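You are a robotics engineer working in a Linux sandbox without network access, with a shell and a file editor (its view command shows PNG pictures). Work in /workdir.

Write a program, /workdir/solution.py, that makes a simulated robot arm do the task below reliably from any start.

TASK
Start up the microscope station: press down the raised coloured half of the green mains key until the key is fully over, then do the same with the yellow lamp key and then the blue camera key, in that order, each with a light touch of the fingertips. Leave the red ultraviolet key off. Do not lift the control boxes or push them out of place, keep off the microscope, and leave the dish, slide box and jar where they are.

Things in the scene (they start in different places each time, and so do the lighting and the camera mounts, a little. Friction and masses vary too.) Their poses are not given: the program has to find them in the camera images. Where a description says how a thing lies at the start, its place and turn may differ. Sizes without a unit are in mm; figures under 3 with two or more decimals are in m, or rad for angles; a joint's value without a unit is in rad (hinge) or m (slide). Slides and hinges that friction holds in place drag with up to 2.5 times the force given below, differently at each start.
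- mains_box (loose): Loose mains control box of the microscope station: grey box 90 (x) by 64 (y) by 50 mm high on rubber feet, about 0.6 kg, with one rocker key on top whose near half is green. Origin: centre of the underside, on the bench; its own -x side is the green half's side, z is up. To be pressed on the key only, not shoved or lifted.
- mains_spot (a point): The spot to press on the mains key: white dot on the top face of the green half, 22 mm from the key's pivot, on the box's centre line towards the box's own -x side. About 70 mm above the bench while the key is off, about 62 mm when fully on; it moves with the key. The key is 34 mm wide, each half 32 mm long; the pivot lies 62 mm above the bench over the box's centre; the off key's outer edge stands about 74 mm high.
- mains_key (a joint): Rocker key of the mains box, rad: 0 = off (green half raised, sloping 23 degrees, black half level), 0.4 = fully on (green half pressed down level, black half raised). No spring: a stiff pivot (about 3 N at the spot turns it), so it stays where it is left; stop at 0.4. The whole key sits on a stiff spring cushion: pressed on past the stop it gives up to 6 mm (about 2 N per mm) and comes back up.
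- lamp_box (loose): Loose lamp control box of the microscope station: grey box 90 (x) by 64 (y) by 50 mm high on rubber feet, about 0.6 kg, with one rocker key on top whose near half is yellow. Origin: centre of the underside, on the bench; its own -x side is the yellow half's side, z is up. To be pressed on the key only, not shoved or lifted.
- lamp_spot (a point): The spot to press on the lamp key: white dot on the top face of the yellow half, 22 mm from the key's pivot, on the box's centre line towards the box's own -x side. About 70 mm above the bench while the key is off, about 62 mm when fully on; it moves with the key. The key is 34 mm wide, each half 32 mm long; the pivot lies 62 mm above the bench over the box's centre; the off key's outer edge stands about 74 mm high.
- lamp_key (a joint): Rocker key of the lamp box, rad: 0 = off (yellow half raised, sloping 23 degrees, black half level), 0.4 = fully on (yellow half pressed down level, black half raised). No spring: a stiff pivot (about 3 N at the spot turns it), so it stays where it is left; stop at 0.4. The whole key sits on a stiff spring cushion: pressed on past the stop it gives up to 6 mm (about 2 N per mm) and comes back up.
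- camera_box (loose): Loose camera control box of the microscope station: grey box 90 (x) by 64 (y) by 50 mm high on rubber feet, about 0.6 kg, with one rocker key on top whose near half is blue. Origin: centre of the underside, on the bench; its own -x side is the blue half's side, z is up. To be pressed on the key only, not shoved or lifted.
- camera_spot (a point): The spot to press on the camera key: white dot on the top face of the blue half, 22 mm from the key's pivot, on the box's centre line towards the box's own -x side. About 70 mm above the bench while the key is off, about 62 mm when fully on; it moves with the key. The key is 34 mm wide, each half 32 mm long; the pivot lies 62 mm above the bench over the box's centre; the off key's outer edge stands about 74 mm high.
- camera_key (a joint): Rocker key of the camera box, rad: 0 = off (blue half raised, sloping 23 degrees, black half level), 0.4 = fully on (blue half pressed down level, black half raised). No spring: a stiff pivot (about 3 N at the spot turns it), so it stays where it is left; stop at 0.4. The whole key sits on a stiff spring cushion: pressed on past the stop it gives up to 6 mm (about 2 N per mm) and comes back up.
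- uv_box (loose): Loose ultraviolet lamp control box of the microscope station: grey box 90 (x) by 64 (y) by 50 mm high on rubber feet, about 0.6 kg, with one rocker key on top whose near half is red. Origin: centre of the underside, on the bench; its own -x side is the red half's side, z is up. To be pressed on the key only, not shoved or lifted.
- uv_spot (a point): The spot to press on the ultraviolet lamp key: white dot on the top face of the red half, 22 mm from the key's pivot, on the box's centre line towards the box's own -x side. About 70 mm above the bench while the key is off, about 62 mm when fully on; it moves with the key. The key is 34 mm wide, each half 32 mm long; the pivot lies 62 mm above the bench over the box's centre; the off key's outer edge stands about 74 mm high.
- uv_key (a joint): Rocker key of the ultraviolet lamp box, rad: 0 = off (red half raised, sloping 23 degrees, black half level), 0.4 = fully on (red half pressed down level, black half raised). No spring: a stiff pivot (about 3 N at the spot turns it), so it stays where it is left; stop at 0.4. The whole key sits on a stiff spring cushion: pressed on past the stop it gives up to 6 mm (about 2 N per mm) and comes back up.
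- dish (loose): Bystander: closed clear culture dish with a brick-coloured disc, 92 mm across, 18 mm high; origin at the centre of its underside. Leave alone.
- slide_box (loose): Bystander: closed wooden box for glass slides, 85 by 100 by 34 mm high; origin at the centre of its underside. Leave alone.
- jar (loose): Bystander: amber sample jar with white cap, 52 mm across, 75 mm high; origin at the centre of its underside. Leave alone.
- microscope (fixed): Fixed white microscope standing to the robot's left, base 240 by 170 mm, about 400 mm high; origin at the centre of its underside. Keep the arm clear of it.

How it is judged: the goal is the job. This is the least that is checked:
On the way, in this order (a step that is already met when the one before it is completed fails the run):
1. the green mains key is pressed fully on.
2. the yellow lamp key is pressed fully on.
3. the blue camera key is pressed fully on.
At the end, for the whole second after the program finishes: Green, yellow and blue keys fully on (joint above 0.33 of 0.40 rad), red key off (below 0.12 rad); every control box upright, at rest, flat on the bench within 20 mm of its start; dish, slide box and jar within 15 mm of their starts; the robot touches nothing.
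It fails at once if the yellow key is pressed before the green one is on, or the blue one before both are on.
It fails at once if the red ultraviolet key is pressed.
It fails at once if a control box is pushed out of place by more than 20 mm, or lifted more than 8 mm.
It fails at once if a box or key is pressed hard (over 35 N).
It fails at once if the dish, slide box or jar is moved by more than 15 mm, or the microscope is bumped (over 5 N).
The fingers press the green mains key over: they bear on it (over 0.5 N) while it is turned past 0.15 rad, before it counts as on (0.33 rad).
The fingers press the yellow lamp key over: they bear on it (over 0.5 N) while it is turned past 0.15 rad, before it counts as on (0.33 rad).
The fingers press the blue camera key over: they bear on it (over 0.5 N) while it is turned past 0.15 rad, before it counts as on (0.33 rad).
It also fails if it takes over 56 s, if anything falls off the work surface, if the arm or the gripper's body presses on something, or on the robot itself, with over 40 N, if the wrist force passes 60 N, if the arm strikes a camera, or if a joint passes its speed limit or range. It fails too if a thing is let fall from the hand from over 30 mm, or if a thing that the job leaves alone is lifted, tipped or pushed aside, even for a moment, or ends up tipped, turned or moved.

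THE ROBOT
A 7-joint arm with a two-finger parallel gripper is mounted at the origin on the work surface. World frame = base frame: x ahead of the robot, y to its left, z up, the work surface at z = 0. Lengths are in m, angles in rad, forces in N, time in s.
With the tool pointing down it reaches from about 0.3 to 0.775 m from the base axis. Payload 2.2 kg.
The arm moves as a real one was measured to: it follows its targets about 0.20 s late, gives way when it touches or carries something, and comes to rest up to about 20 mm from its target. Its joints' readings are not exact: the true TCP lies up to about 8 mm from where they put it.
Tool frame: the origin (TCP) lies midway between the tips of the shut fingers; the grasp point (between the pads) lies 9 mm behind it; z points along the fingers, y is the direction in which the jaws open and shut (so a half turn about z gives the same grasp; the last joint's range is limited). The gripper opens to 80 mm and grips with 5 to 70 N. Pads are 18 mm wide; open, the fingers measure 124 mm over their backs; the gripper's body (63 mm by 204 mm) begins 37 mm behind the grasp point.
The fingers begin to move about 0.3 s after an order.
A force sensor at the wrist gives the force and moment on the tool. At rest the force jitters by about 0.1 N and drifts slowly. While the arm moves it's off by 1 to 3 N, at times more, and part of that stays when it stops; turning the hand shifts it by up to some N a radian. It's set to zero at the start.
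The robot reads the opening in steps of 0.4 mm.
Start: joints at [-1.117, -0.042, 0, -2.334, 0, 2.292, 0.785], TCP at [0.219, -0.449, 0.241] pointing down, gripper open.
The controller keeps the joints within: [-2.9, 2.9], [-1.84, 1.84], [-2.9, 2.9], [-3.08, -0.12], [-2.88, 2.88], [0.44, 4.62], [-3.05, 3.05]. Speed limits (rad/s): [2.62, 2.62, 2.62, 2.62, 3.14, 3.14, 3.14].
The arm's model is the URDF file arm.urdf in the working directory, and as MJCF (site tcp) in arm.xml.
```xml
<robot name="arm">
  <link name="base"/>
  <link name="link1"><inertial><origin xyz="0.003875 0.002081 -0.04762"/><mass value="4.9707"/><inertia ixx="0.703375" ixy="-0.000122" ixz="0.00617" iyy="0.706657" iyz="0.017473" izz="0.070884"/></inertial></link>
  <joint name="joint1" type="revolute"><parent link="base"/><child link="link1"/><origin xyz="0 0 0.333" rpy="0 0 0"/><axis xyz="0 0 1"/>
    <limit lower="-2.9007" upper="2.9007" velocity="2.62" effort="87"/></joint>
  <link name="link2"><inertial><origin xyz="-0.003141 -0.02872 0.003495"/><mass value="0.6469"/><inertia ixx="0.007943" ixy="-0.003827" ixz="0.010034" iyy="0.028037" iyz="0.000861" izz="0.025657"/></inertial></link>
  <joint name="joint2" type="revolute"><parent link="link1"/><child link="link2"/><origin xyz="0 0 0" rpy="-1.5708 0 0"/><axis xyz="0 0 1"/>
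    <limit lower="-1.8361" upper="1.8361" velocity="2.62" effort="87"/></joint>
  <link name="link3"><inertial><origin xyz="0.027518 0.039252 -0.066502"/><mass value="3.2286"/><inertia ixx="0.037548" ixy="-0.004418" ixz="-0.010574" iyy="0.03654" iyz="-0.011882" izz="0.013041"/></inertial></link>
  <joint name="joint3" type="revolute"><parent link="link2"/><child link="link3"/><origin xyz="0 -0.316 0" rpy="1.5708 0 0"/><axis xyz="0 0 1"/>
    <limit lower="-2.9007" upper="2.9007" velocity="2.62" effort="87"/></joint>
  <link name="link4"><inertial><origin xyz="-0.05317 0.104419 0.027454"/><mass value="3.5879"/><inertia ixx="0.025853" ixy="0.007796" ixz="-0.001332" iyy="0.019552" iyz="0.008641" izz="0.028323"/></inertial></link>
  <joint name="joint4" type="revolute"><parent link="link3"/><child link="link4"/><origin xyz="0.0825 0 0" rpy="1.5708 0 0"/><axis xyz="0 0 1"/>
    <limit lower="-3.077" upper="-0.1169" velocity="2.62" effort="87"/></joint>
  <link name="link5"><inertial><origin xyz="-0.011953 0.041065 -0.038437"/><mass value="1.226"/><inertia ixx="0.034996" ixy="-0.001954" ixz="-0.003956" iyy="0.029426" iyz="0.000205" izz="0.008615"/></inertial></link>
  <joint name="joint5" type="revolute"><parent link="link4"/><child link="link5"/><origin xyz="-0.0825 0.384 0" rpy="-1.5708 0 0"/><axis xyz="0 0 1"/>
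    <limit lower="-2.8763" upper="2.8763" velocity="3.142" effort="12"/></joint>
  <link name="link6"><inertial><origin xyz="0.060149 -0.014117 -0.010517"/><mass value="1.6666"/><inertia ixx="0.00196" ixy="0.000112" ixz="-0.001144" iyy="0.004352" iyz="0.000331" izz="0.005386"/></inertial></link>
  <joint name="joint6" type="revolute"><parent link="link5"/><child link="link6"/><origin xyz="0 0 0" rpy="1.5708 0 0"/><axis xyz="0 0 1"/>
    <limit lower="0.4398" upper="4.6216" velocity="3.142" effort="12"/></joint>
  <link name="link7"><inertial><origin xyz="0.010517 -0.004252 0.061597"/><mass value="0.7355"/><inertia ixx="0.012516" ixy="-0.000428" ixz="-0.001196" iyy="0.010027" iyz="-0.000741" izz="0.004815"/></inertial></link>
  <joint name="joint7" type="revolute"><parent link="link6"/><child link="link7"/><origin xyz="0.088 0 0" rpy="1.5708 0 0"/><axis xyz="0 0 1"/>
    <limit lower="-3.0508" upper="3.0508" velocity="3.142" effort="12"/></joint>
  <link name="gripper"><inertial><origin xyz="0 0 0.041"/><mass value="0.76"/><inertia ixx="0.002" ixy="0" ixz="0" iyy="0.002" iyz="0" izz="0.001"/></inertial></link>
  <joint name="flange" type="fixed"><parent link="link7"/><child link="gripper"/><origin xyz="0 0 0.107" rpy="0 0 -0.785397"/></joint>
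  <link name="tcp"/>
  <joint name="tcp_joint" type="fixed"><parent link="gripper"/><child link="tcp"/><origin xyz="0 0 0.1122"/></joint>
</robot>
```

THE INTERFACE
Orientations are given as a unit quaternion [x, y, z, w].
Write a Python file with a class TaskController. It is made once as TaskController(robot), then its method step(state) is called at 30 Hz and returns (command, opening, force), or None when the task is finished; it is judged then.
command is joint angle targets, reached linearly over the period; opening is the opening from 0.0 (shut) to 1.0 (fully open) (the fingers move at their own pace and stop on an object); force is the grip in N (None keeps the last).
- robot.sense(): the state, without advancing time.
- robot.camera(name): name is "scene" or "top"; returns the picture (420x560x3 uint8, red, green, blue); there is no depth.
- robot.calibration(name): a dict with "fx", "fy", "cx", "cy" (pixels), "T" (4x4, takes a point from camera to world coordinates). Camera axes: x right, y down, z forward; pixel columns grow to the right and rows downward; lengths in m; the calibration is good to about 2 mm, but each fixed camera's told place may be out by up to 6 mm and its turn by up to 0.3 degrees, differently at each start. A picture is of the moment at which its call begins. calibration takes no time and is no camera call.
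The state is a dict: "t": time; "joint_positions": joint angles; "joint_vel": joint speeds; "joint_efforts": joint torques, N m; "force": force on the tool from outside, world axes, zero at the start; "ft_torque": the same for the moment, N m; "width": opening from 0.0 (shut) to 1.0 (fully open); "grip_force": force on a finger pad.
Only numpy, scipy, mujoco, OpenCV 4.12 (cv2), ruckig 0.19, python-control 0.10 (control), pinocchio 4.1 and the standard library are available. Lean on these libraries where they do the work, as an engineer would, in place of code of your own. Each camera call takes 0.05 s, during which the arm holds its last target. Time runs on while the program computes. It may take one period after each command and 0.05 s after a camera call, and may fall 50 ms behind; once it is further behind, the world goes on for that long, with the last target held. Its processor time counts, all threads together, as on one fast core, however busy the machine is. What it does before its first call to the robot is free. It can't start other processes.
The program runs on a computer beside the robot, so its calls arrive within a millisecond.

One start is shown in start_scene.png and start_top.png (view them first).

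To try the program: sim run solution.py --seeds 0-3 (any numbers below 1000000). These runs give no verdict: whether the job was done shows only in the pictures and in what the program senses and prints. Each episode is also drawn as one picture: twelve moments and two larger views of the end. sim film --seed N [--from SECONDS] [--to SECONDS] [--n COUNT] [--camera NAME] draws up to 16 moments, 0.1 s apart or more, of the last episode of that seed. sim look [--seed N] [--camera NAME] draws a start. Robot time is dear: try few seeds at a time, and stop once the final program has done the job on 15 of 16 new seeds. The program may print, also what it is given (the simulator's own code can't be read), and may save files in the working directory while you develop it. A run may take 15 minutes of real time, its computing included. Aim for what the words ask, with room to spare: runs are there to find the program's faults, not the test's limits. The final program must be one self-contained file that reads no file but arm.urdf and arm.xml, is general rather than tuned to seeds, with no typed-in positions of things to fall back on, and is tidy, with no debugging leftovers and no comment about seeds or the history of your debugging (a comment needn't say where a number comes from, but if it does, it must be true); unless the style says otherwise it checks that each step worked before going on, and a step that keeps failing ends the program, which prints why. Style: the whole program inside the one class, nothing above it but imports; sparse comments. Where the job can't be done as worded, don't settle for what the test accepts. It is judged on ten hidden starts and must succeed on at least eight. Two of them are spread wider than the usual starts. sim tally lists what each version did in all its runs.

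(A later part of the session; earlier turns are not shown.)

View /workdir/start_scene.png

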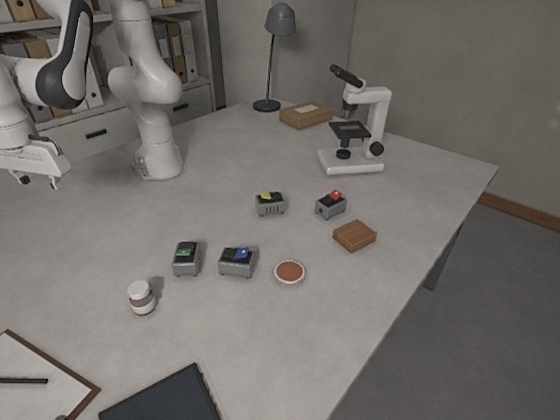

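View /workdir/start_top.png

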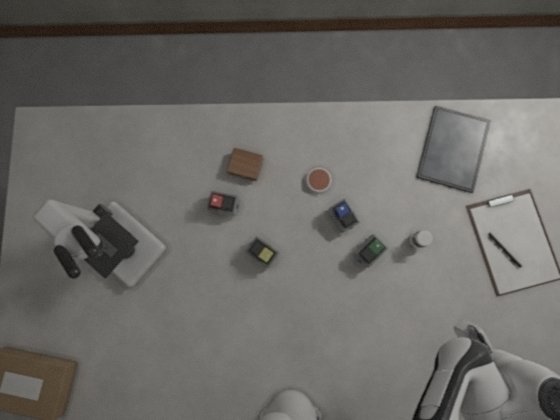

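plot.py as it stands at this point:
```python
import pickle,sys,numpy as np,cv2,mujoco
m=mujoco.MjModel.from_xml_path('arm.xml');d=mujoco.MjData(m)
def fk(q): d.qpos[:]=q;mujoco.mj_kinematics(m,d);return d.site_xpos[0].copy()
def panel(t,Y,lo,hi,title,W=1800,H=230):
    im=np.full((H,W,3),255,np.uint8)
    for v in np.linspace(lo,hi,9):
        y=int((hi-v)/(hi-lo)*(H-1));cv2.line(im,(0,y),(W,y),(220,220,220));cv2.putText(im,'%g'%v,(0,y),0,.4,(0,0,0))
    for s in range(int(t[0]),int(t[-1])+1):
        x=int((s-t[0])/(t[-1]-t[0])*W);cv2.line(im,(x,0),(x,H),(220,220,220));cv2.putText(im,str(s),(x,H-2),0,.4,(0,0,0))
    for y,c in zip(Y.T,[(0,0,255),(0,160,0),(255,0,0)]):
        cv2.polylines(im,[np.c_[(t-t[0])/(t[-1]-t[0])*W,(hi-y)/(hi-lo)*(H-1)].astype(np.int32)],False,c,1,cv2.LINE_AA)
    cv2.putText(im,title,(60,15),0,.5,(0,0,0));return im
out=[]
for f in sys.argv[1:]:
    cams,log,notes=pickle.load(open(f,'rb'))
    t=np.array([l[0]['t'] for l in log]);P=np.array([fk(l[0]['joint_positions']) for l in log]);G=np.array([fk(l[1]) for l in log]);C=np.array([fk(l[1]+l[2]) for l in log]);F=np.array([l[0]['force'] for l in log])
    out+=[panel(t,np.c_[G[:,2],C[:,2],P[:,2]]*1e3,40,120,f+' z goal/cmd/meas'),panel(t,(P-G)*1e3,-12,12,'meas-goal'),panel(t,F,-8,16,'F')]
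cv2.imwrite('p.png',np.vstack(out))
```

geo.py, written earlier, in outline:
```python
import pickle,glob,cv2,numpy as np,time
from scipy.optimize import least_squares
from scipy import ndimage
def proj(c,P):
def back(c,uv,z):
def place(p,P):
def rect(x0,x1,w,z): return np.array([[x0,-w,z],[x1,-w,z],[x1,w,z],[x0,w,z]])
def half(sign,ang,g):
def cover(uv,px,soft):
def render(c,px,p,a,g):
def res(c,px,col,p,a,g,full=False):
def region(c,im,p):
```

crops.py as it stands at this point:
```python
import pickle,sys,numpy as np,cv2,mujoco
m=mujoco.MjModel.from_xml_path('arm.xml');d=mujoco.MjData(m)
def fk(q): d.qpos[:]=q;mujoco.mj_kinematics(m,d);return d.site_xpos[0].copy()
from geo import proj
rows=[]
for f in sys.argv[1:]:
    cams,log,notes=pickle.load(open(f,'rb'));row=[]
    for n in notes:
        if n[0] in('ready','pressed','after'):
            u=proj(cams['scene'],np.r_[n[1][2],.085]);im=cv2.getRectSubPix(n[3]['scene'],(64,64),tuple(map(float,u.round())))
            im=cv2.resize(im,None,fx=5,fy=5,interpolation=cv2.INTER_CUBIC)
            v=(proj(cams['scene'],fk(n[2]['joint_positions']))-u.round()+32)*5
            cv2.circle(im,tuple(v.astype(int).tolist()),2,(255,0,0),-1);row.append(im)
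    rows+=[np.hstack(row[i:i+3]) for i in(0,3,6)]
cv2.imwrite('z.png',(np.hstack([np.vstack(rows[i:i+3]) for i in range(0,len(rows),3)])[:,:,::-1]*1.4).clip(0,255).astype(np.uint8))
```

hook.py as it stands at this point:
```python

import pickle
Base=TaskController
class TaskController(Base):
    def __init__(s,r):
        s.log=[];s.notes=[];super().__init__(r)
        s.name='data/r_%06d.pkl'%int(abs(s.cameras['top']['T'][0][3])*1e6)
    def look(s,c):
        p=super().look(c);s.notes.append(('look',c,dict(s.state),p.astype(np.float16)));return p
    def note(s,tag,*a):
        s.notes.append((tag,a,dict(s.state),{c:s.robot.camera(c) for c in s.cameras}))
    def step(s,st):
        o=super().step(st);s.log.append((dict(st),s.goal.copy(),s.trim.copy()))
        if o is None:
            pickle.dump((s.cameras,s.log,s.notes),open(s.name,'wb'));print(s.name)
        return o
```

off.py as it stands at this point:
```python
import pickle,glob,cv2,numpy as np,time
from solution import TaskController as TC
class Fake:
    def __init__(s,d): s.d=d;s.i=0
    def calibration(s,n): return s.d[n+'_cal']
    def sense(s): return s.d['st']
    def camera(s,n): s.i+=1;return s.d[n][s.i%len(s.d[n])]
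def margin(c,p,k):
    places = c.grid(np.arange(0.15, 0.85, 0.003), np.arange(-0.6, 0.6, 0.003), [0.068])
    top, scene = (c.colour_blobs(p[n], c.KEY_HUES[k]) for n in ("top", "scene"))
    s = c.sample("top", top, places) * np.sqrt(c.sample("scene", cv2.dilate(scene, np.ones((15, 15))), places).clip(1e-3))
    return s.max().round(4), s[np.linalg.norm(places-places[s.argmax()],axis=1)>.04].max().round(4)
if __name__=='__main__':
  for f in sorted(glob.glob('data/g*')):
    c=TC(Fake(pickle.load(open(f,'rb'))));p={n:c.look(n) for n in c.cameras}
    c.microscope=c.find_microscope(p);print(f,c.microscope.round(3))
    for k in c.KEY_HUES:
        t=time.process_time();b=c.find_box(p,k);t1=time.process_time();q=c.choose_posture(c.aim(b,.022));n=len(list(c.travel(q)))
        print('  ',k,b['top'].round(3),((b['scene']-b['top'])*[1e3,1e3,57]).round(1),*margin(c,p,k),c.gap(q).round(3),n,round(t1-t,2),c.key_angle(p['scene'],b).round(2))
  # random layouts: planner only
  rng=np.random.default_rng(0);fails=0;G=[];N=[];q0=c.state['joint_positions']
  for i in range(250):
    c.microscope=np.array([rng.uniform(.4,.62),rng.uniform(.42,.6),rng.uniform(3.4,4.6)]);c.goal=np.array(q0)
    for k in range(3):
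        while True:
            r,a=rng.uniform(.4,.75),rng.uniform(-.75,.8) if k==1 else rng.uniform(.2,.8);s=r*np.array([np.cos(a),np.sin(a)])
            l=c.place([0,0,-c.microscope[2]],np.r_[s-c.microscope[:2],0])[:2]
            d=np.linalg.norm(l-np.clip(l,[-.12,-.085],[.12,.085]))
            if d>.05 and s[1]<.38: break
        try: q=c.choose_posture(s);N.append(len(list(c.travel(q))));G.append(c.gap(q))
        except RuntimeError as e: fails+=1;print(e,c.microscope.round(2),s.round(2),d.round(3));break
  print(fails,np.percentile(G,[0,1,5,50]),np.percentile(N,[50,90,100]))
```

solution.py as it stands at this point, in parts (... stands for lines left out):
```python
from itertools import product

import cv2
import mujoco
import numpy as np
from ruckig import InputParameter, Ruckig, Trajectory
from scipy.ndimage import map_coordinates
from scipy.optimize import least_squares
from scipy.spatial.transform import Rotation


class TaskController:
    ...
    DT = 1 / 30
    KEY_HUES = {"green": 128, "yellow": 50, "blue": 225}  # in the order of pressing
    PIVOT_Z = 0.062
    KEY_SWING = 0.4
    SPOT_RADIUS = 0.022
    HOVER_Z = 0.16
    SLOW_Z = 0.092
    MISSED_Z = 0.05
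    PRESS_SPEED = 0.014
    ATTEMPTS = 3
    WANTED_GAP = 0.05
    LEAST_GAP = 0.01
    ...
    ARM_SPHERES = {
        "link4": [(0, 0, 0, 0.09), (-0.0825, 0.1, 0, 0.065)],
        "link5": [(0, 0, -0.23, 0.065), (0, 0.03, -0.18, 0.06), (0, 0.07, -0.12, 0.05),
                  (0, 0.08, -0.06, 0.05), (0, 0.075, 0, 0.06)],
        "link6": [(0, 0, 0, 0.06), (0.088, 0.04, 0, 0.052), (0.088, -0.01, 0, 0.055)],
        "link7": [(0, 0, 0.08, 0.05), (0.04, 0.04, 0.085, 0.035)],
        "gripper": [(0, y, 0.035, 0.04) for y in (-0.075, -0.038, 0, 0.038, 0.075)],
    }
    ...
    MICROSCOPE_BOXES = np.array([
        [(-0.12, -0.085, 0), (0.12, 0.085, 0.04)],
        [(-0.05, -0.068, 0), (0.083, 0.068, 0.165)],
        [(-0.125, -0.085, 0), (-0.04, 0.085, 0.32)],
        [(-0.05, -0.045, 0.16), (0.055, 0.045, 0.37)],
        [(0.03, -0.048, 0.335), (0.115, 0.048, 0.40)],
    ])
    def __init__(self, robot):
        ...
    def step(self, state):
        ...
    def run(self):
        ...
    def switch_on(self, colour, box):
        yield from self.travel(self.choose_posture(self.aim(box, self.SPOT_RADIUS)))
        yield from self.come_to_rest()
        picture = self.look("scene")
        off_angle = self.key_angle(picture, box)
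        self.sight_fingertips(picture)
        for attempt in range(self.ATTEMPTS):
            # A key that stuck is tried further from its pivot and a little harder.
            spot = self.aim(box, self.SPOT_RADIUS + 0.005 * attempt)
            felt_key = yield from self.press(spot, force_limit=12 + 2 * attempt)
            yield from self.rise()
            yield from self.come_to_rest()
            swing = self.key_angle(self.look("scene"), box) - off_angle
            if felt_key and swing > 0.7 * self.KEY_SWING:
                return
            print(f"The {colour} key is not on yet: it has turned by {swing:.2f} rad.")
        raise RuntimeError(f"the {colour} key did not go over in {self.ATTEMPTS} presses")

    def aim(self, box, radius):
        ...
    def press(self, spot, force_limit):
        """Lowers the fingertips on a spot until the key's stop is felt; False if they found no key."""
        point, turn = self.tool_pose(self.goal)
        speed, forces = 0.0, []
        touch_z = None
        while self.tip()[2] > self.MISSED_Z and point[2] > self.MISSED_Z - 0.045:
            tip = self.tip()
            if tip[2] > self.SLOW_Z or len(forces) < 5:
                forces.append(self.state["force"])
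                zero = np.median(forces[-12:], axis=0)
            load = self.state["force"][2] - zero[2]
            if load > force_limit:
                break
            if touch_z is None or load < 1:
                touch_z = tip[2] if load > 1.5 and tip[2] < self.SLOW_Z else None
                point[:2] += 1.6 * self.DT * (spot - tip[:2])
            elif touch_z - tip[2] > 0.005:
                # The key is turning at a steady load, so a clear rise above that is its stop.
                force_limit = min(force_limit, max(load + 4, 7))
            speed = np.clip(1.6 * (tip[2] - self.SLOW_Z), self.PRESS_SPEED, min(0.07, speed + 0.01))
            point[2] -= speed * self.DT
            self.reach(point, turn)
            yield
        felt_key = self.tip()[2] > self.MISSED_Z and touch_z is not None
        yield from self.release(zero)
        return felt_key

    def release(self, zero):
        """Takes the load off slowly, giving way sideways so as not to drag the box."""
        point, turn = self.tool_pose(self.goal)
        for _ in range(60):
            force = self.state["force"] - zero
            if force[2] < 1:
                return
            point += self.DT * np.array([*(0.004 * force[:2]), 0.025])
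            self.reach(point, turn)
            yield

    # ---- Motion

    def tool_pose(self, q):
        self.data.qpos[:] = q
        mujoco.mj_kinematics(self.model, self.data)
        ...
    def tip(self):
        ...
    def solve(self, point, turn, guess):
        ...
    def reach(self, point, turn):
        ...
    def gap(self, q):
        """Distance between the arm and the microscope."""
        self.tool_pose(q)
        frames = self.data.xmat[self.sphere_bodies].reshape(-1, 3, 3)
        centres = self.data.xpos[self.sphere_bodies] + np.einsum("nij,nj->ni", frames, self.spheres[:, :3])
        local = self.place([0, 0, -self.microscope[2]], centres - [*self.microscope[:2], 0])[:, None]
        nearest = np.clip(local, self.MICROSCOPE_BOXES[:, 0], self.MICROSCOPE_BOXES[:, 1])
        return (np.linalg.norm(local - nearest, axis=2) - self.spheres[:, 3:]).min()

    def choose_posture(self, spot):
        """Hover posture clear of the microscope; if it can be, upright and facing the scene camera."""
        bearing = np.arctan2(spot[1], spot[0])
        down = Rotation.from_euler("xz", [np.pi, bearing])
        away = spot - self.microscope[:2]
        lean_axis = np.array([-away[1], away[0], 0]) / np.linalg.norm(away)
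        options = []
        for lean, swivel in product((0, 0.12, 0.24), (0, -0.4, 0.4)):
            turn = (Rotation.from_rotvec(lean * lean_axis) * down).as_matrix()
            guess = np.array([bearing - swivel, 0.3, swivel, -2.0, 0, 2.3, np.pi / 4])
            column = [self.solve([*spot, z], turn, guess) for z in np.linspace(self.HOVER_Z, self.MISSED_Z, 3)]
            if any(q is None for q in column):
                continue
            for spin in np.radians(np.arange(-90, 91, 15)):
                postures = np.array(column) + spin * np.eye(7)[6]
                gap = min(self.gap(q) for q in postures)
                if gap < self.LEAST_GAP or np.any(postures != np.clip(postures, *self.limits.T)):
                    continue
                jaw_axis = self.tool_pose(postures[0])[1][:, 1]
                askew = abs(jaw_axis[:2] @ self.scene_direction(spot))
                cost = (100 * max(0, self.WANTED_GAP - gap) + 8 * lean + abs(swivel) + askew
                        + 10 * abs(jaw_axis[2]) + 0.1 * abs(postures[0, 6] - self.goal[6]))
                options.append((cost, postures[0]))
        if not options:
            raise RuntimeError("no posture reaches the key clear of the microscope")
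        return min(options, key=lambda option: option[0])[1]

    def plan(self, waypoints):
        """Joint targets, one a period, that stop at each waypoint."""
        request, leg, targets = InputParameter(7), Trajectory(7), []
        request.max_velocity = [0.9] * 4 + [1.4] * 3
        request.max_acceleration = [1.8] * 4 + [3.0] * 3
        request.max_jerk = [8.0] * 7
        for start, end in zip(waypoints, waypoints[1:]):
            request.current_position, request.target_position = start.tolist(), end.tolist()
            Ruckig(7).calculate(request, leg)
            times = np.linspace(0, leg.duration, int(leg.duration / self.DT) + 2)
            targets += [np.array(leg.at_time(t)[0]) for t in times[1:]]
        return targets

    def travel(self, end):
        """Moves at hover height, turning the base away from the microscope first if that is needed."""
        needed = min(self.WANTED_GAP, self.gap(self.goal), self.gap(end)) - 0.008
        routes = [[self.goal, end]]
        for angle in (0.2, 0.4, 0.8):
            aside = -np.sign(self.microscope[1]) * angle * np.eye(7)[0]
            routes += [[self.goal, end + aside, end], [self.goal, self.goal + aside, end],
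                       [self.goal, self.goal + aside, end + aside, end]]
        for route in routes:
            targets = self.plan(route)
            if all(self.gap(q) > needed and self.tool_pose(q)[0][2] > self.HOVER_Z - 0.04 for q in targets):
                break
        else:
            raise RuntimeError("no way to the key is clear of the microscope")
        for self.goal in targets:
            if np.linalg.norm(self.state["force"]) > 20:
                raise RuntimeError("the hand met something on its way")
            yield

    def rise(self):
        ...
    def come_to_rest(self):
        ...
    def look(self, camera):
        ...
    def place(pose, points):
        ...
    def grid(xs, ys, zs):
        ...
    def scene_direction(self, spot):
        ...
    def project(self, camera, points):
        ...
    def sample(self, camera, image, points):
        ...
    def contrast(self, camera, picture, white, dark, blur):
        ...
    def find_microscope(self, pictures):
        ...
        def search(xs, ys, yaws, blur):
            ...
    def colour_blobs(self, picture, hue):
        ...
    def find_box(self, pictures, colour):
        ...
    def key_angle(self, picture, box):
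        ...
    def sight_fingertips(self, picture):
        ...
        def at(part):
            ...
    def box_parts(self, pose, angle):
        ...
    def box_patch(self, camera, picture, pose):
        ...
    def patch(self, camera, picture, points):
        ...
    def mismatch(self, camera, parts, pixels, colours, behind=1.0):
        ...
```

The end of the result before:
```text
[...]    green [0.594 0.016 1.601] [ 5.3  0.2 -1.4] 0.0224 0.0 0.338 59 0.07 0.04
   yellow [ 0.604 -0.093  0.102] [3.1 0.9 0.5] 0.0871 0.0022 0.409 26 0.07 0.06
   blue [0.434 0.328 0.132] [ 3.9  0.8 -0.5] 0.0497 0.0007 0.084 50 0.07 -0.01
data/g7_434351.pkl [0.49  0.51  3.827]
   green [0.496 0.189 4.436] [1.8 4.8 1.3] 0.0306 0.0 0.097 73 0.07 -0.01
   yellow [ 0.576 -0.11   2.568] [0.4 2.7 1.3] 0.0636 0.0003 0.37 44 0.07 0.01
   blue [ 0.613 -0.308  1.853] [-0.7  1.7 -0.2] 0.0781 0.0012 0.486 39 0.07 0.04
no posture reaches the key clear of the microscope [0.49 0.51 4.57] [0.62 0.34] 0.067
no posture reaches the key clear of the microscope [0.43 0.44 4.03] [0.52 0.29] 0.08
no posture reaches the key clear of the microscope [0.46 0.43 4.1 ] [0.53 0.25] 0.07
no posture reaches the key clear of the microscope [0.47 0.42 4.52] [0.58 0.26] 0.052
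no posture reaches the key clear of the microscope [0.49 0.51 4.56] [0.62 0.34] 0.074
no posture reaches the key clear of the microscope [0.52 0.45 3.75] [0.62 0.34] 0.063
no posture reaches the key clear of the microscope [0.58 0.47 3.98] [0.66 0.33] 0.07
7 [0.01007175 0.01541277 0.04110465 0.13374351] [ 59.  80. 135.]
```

```bash
cd /workdir; python - <<'E'
s=open('solution.py').read()
s=s.replace('''        away = spot - self.microscope[:2]
        lean_axis = np.array([-away[1], away[0], 0]) / np.linalg.norm(away)
        options = []
        for lean, swivel in product((0, 0.12, 0.24), (0, -0.4, 0.4)):
            turn = (Rotation.from_rotvec(lean * lean_axis) * down).as_matrix()
''','''        away = np.arctan2(spot[1] - self.microscope[1], spot[0] - self.microscope[0])
        leans = [(0, away), *product((0.1, 0.2, 0.3), (away, away - 0.7))]
        options = []
        for (lean, heading), swivel in product(leans, (0, -0.4, 0.4, -0.9, 0.9)):
            turn = (Rotation.from_rotvec([-lean * np.sin(heading), lean * np.cos(heading), 0]) * down).as_matrix()
''')
s=s.replace("off_angle = self.key_angle(picture, box)","off_angle = np.clip(self.key_angle(picture, box), -0.1, 0.05)  # the fit's bias from this view")
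open('solution.py','w').write(s)
E
OMP_NUM_THREADS=1 python off.py | tail -5
cat > hook.py <<'E'

import pickle
Base=TaskController
class TaskController(Base):
    def __init__(s,r):
        s.log=[];s.notes=[];super().__init__(r)
        s.name='data/r_%06d.pkl'%int(abs(s.cameras['top']['T'][0][3])*1e6)
    def look(s,c):
        p=super().look(c);s.notes.append(('look',c,dict(s.state),p.astype(np.float16)));return p
    def key_angle(s,p,b):
        a=super().key_angle(p,b);print('  angle %.2f gap %.3f'%(a,s.gap(s.state['joint_positions'])));return a
    def sight_fingertips(s,p):
        o=s.tip_shift;super().sight_fingertips(p);print('  shift',None if s.tip_shift is o else (s.tip_shift*1e3).round(1))
    def press(s,spot,force_limit):
        s.spot=spot;return (yield from super().press(spot,force_limit))
    def release(s,z):
        print('  stop: t %.1f err'%s.state['t'],((s.tip()-[*s.spot,0])*1e3).round(1),'F',(s.state['force']-z).round(1))
        s.notes.append(('pressed',s.spot,dict(s.state),{c:s.robot.camera(c) for c in s.cameras}))
        yield from super().release(z)
    def step(s,st):
        o=super().step(st);s.log.append((dict(st),s.goal.copy(),0))
        if o is None:
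            pickle.dump((s.cameras,s.log,s.notes),open(s.name,'wb'));print(s.name)
        return o
E
mkdir -p old; mv data/r_* old; cat solution.py hook.py > dev.py; sim run dev.py --seeds 1-3; python plot.py $(ls data/r_* | tail -2)
cat > crops.py <<'E'
import pickle,sys,numpy as np,cv2
from geo import proj
rows=[]
for f in sys.argv[1:]:
    cams,log,notes=pickle.load(open(f,'rb'));row=[]
    for n,m in zip(notes,notes[1:]):
        if n[0]=='pressed':
            u=proj(cams['scene'],np.r_[n[1],.06])
            for p in(n[3]['scene'],m[3]):
                row.append(cv2.resize(cv2.getRectSubPix(p.astype(np.float32),(48,48),tuple(map(float,u.round()))),None,fx=6,fy=6,interpolation=cv2.INTER_CUBIC))
    rows.append(np.hstack((row+[row[0]*0]*6)[:6]))
cv2.imwrite('z.png',(np.vstack(rows)[:,:,::-1]*1.4).clip(0,255).astype(np.uint8))
E
python crops.py data/r_*
cat > sph.py <<'E'
exec(open('fing.py').read().split('def mism')[0])
ims=[]
for f in sorted(glob.glob('data/r_*'))[-2:]:
    cams,log,notes=pickle.load(open(f,'rb'));c=TC(Fake(cams,log[0][0]));n=[n for n in notes if n[0]=='pressed'][-1]
    c.tool_pose(n[2]['joint_positions']);C=c.data.xpos[c.sphere_bodies]+np.einsum('nij,nj->ni',c.data.xmat[c.sphere_bodies].reshape(-1,3,3),c.spheres[:,:3]);row=[]
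    for k in cams:
        im=cv2.resize(n[3][k],None,fx=2,fy=2);T=cams[k]['T']
        for p,r in zip(C,c.spheres[:,3]): cv2.circle(im,tuple((c.project(k,p)*2).astype(int).tolist()),int(2*r*cams[k]['fx']/((p-T[:3,3])@T[:3,2])),(255,0,0))
        row.append(im[240:,:800] if k=='top' else im[:600,100:900])
    ims.append(np.hstack(row))
cv2.imwrite('m.png',np.vstack(ims)[:,:,::-1])
E
python sph.py
```

View /workdir/p.png

View /workdir/z.png

View /workdir/m.png

```text
no way to the key is clear of the microscope [0.61 0.43 4.57] [0.42 0.36] 0.086
no posture reaches the key clear of the microscope [0.52 0.44 4.45] [0.66 0.33] 0.076
no way to the key is clear of the microscope [0.6  0.44 3.84] [ 0.64 -0.2 ] 0.499
no way to the key is clear of the microscope [0.49 0.45 4.46] [ 0.52 -0.39] 0.708
14 [0.01392185 0.03232279 0.04619523 0.13076039] [ 59.  79. 121.]
seed 1: ran (30.64 s, 0.51 s of it while the program computed)
  peaks (forces smoothed over 0.04 s; joint_speed as a share of its limit): {'wrist_N': 10.53, 'joint_speed': 0.4}
  printed:
      angle -0.04 gap 0.564
      shift [3.4 3.3]
      stop: t 7.3 err [ 1.8 -1.2 62.2] F [-1.1  1.   7.7]
      angle 0.34 gap 0.565
      angle -0.12 gap 0.331
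      shift [-0.7  1.9]
      stop: t 17.1 err [ 0.5  1.9 61.9] F [-3.2  2.4  9.1]
      angle 0.31 gap 0.333
      angle -0.04 gap 0.478
      shift [1.4 1.8]
      stop: t 26.6 err [ 1.  -2.  61.7] F [-2.9 -1.6  8.8]
      angle 0.35 gap 0.477
    The green, yellow and blue keys are on.
    data/r_437554.pkl
seed 2: ran (31.5 s, 0.5 s of it while the program computed)
  peaks (forces smoothed over 0.04 s; joint_speed as a share of its limit): {'wrist_N': 10.52, 'joint_speed': 0.44}
  printed:
      angle 0.01 gap 0.393
      shift [-3.2  6.5]
      stop: t 7.8 err [ 1.9  0.9 61.3] F [-1.8  3.2  8.9]
      angle 0.34 gap 0.397
      angle -0.11 gap 0.140
      shift [-7.4  7. ]
      stop: t 17.3 err [-0.   1.  62.8] F [-3.5  1.8  7. ]
      angle 0.38 gap 0.141
      angle -0.01 gap 0.058
      shift [-7.2  5.6]
      stop: t 27.7 err [-1.8  1.3 62.3] F [-3.3 -0.9  7.3]
      angle 0.40 gap 0.059
    The green, yellow and blue keys are on.
    data/r_448984.pkl
seed 3: ran (30.27 s, 0.47 s of it while the program computed)
  peaks (forces smoothed over 0.04 s; joint_speed as a share of its limit): {'wrist_N': 9.77, 'joint_speed': 0.44}
  printed:
      angle -0.01 gap 0.327
      shift [-1.6  3.8]
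      stop: t 7.6 err [ 1.7 -1.5 61.9] F [-1.8  0.   7.7]
      angle 0.36 gap 0.330
      angle -0.01 gap 0.198
      shift [-2.   0.5]
      stop: t 16.6 err [ 1.9  0.9 62.3] F [-1.8  0.9  7.4]
      angle 0.35 gap 0.197
      angle -0.02 gap 0.040
      shift None
      stop: t 26.5 err [-1.8  1.5 62.5] F [-3.7 -0.8  7.7]
      angle 0.37 gap 0.045
    The green, yellow and blue keys are on.
    data/r_462014.pkl
seed 1 drawn, picture: /workdir/pics/film_13_1.png
seed 2 drawn, picture: /workdir/pics/film_13_2.png
seed 3 drawn, picture: /workdir/pics/film_13_3.png
3 run
```

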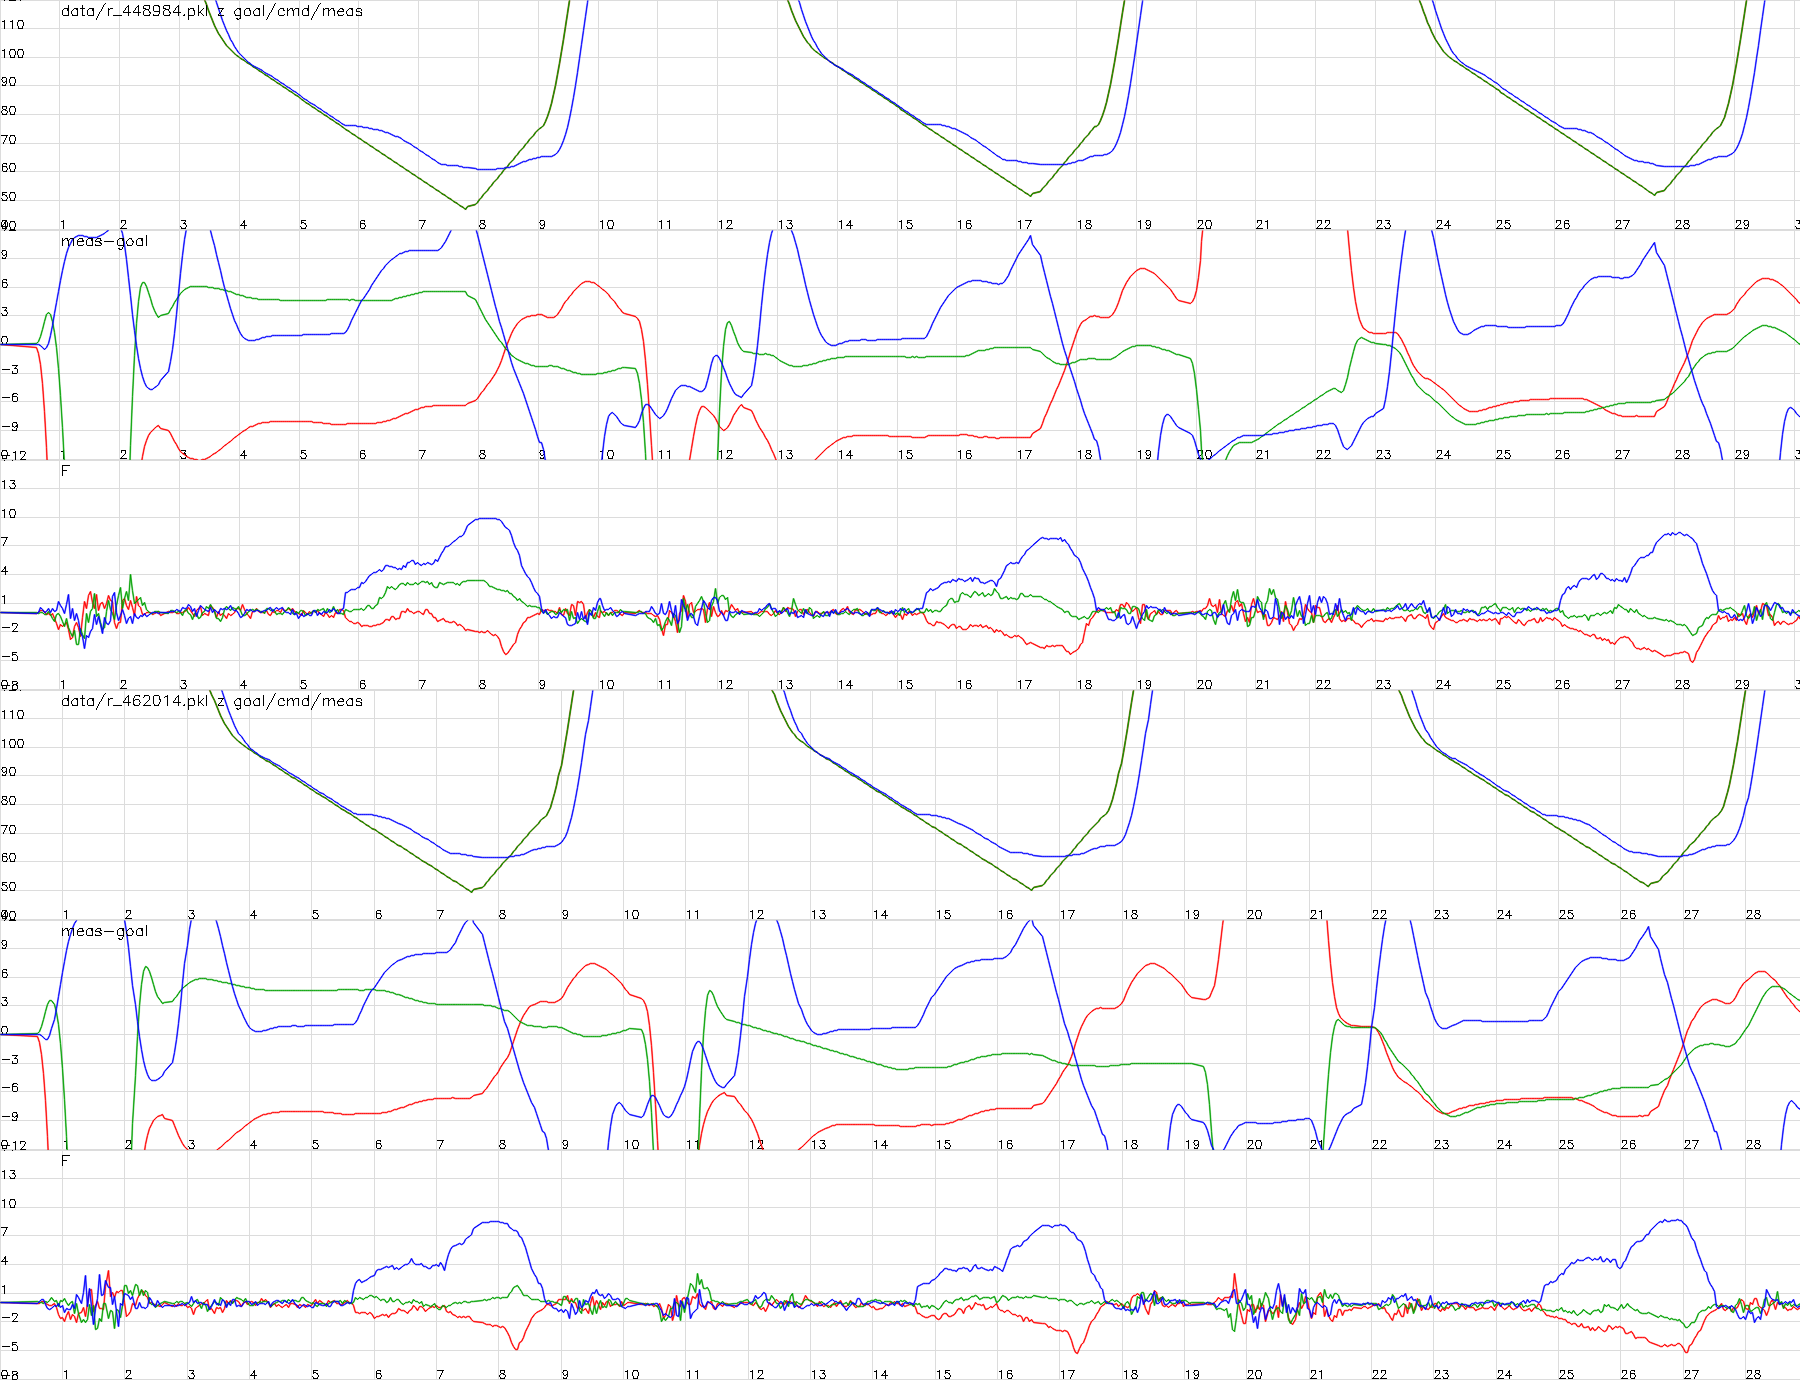

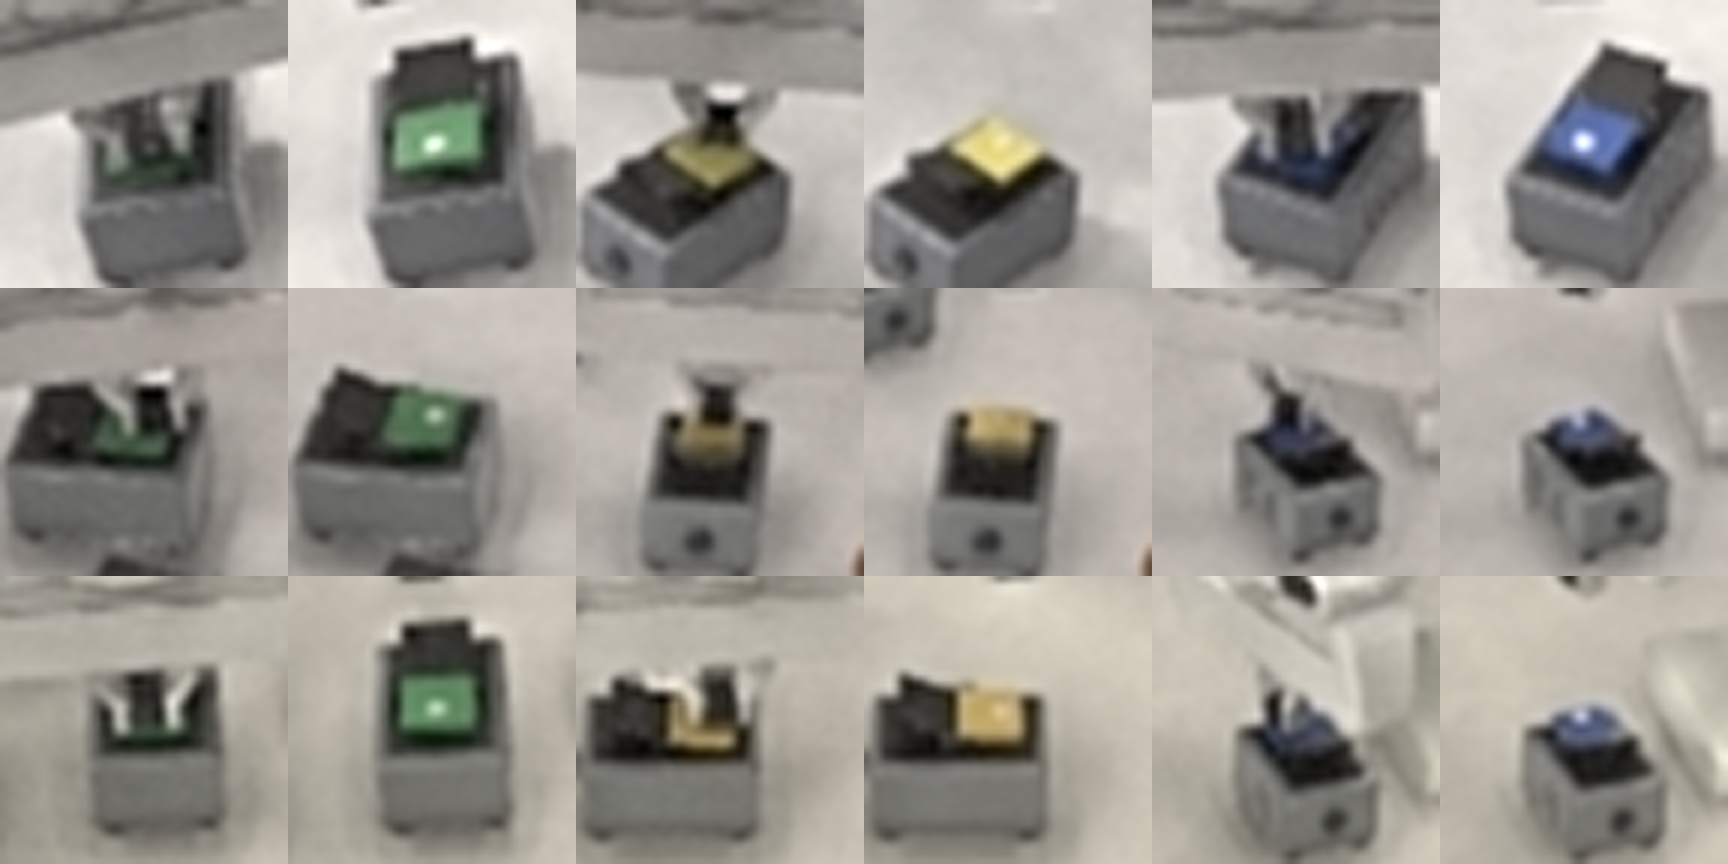

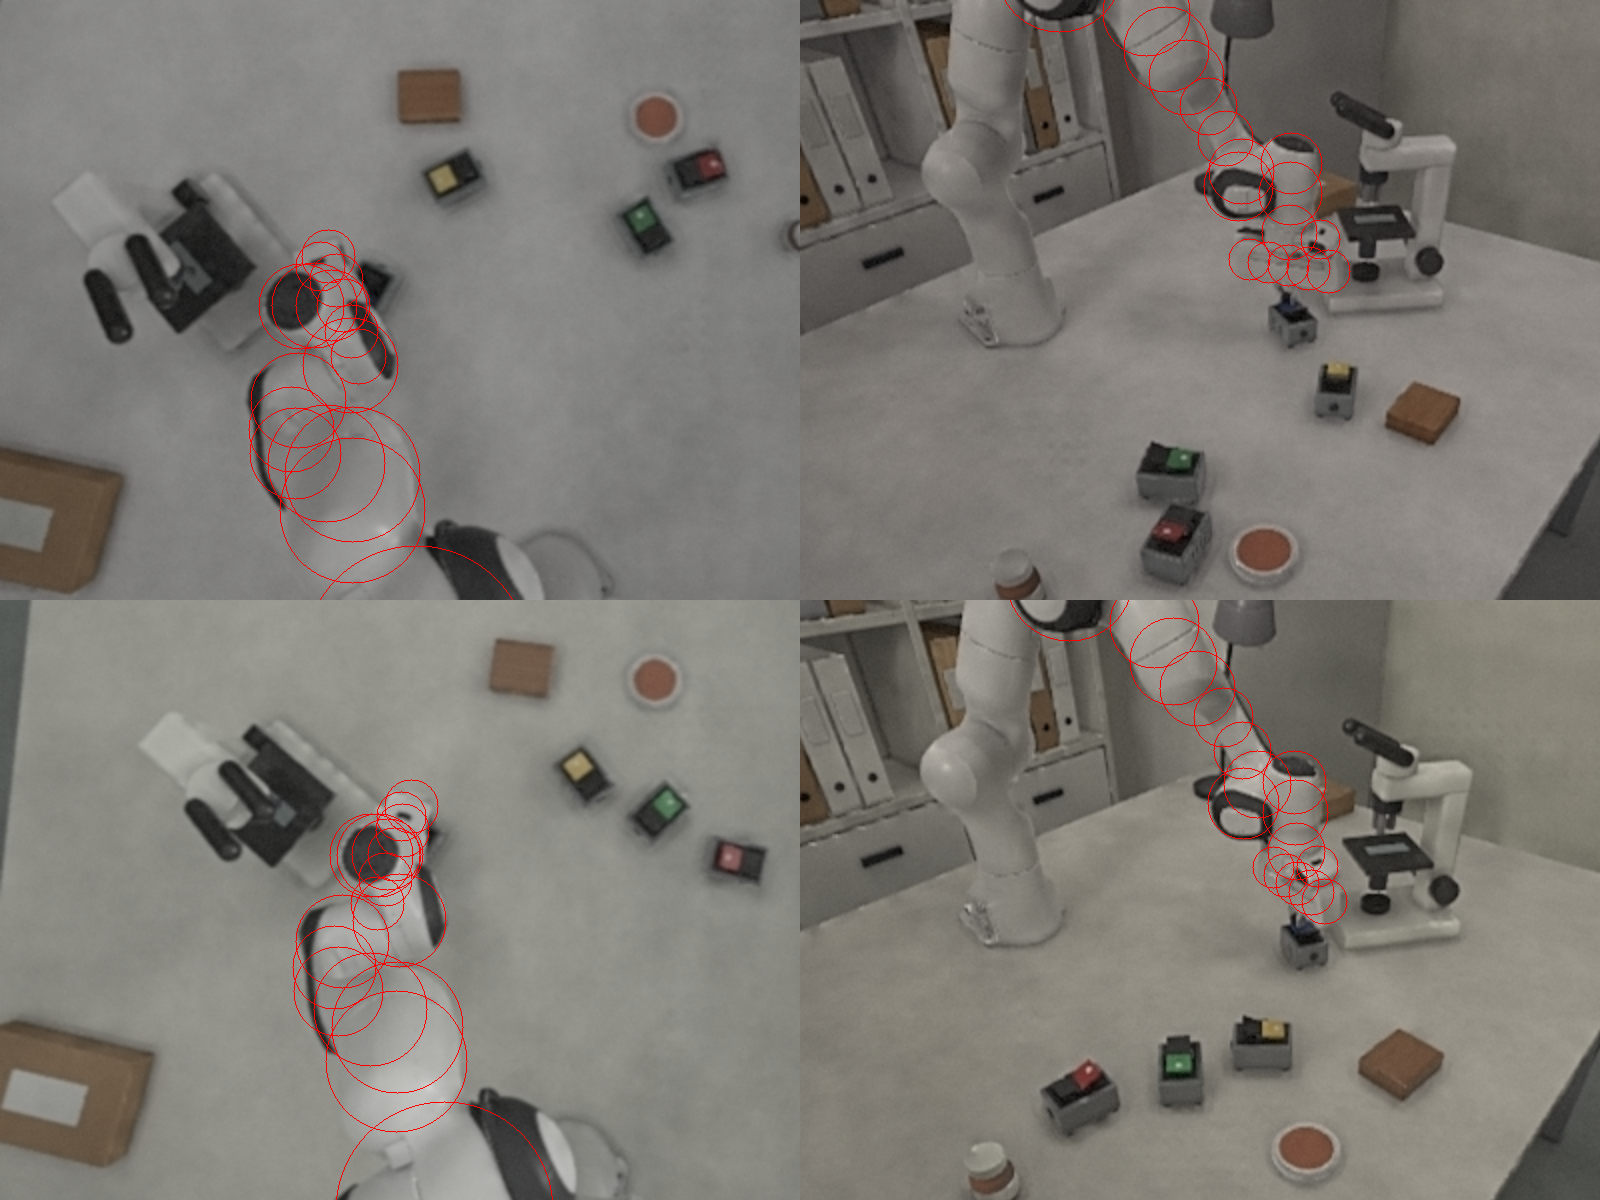

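```bash
cd /workdir; python - <<'E'
s=open('solution.py').read()
s=s.replace('''            load = self.state["force"][2] - zero[2]
            if load > force_limit:
                break
            if touch_z is None or load < 1:
                touch_z = tip[2] if load > 1.5 and tip[2] < self.SLOW_Z else None
                point[:2] += 1.6 * self.DT * (spot - tip[:2])
            elif touch_z - tip[2] > 0.005:
                # The key is turning at a steady load, so a clear rise above that is its stop.
                force_limit = min(force_limit, max(load + 4, 7))
''','''            force = self.state["force"] - zero
            if force[2] > force_limit:
                break
            if touch_z is None or force[2] < 1:
                touch_z = tip[2] if force[2] > 1.5 and tip[2] < self.SLOW_Z else None
                point[:2] += 1.6 * self.DT * (spot - tip[:2])
            else:
                point[:2] += self.give_way(force)
                if touch_z - tip[2] > 0.005:
                    # The key is turning at a steady load, so a clear rise above that is its stop.
                    force_limit = min(force_limit, max(force[2] + 4, 7))
''')
s=s.replace('''        """Takes the load off slowly, giving way sideways so as not to drag the box."""''','''        """Takes the load off slowly, straight up from where the fingertips really are."""''')
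s=s.replace('''            point += self.DT * np.array([*(0.004 * force[:2]), 0.025])
            self.reach(point, turn)
            yield
''','''            point[:2] += self.give_way(force) + 2.5 * self.DT * (self.tip() - point)[:2]
            point[2] += 0.025 * self.DT
            self.reach(point, turn)
            yield

    def give_way(self, force):
        """Sideways step that keeps the fingertips from dragging the box."""
        return 0.004 * self.DT * (force[:2] - np.clip(force[:2], -0.7, 0.7))
''')
a=s.index('    def plan(self');b=s.index('    def travel')
s=s[:a]+'''    def plan(self, waypoints):
        """Joint targets, one a period, that stop at each waypoint and don't let the hand dip between."""
        request, leg, targets = InputParameter(7), Trajectory(7), []
        request.max_velocity = [0.9] * 4 + [1.4] * 3
        request.max_acceleration = [1.8] * 4 + [3.0] * 3
        request.max_jerk = [8.0] * 7
        request.synchronization = Synchronization.Phase
        for start, end in zip(waypoints, waypoints[1:]):
            request.current_position, request.target_position = start.tolist(), end.tolist()
            Ruckig(7).calculate(request, leg)
            heights = [self.tool_pose(q)[0][2] for q in (start, end)]
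            for t in np.linspace(0, leg.duration, int(leg.duration / self.DT) + 2)[1:]:
                q = np.array(leg.at_time(t)[0])
                point, turn = self.tool_pose(q)
                point[2] = np.interp(np.linalg.norm(q - start), [0, np.linalg.norm(end - start)], heights)
                targets.append(self.solve(point, turn, q))
        return targets

'''+s[b:]
s=s.replace("if all(self.gap(q) > needed and self.tool_pose(q)[0][2] > self.HOVER_Z - 0.04 for q in targets):","if all(q is not None and self.gap(q) > needed for q in targets):")
s=s.replace("import InputParameter, Ruckig, Trajectory","import InputParameter, Ruckig, Synchronization, Trajectory")
open('solution.py','w').write(s)
s=open('off.py').read()
s=s.replace("N.append(len(list(c.travel(q))));","g0=c.goal;t=time.process_time();Q=np.array([g0]+[c.goal for _ in c.travel(q)]);N.append(len(Q));V.append([abs(np.diff(Q,axis=0)).max()*30,abs(np.diff(Q,2,axis=0)).max()*900,time.process_time()-t,min(c.gap(x) for x in Q)]);").replace("G=[];","G=[];V=[];")+"  print(np.max(V,0),np.min(V,0))\n"
open('off.py','w').write(s)
E
OMP_NUM_THREADS=1 python off.py | tail -n +33
```

```text
no way to the key is clear of the microscope [0.51 0.45 4.57] [0.35 0.34] 0.053
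no way to the key is clear of the microscope [0.57 0.42 3.56] [0.37 0.32] 0.103
2 [0.01917188 0.03633974 0.04590292 0.12784105] [ 60.  81. 122.]
[1.50473124 3.41548338 0.05194581 0.27787804] [0.14033443 0.9026091  0.00179984 0.01917188]
```

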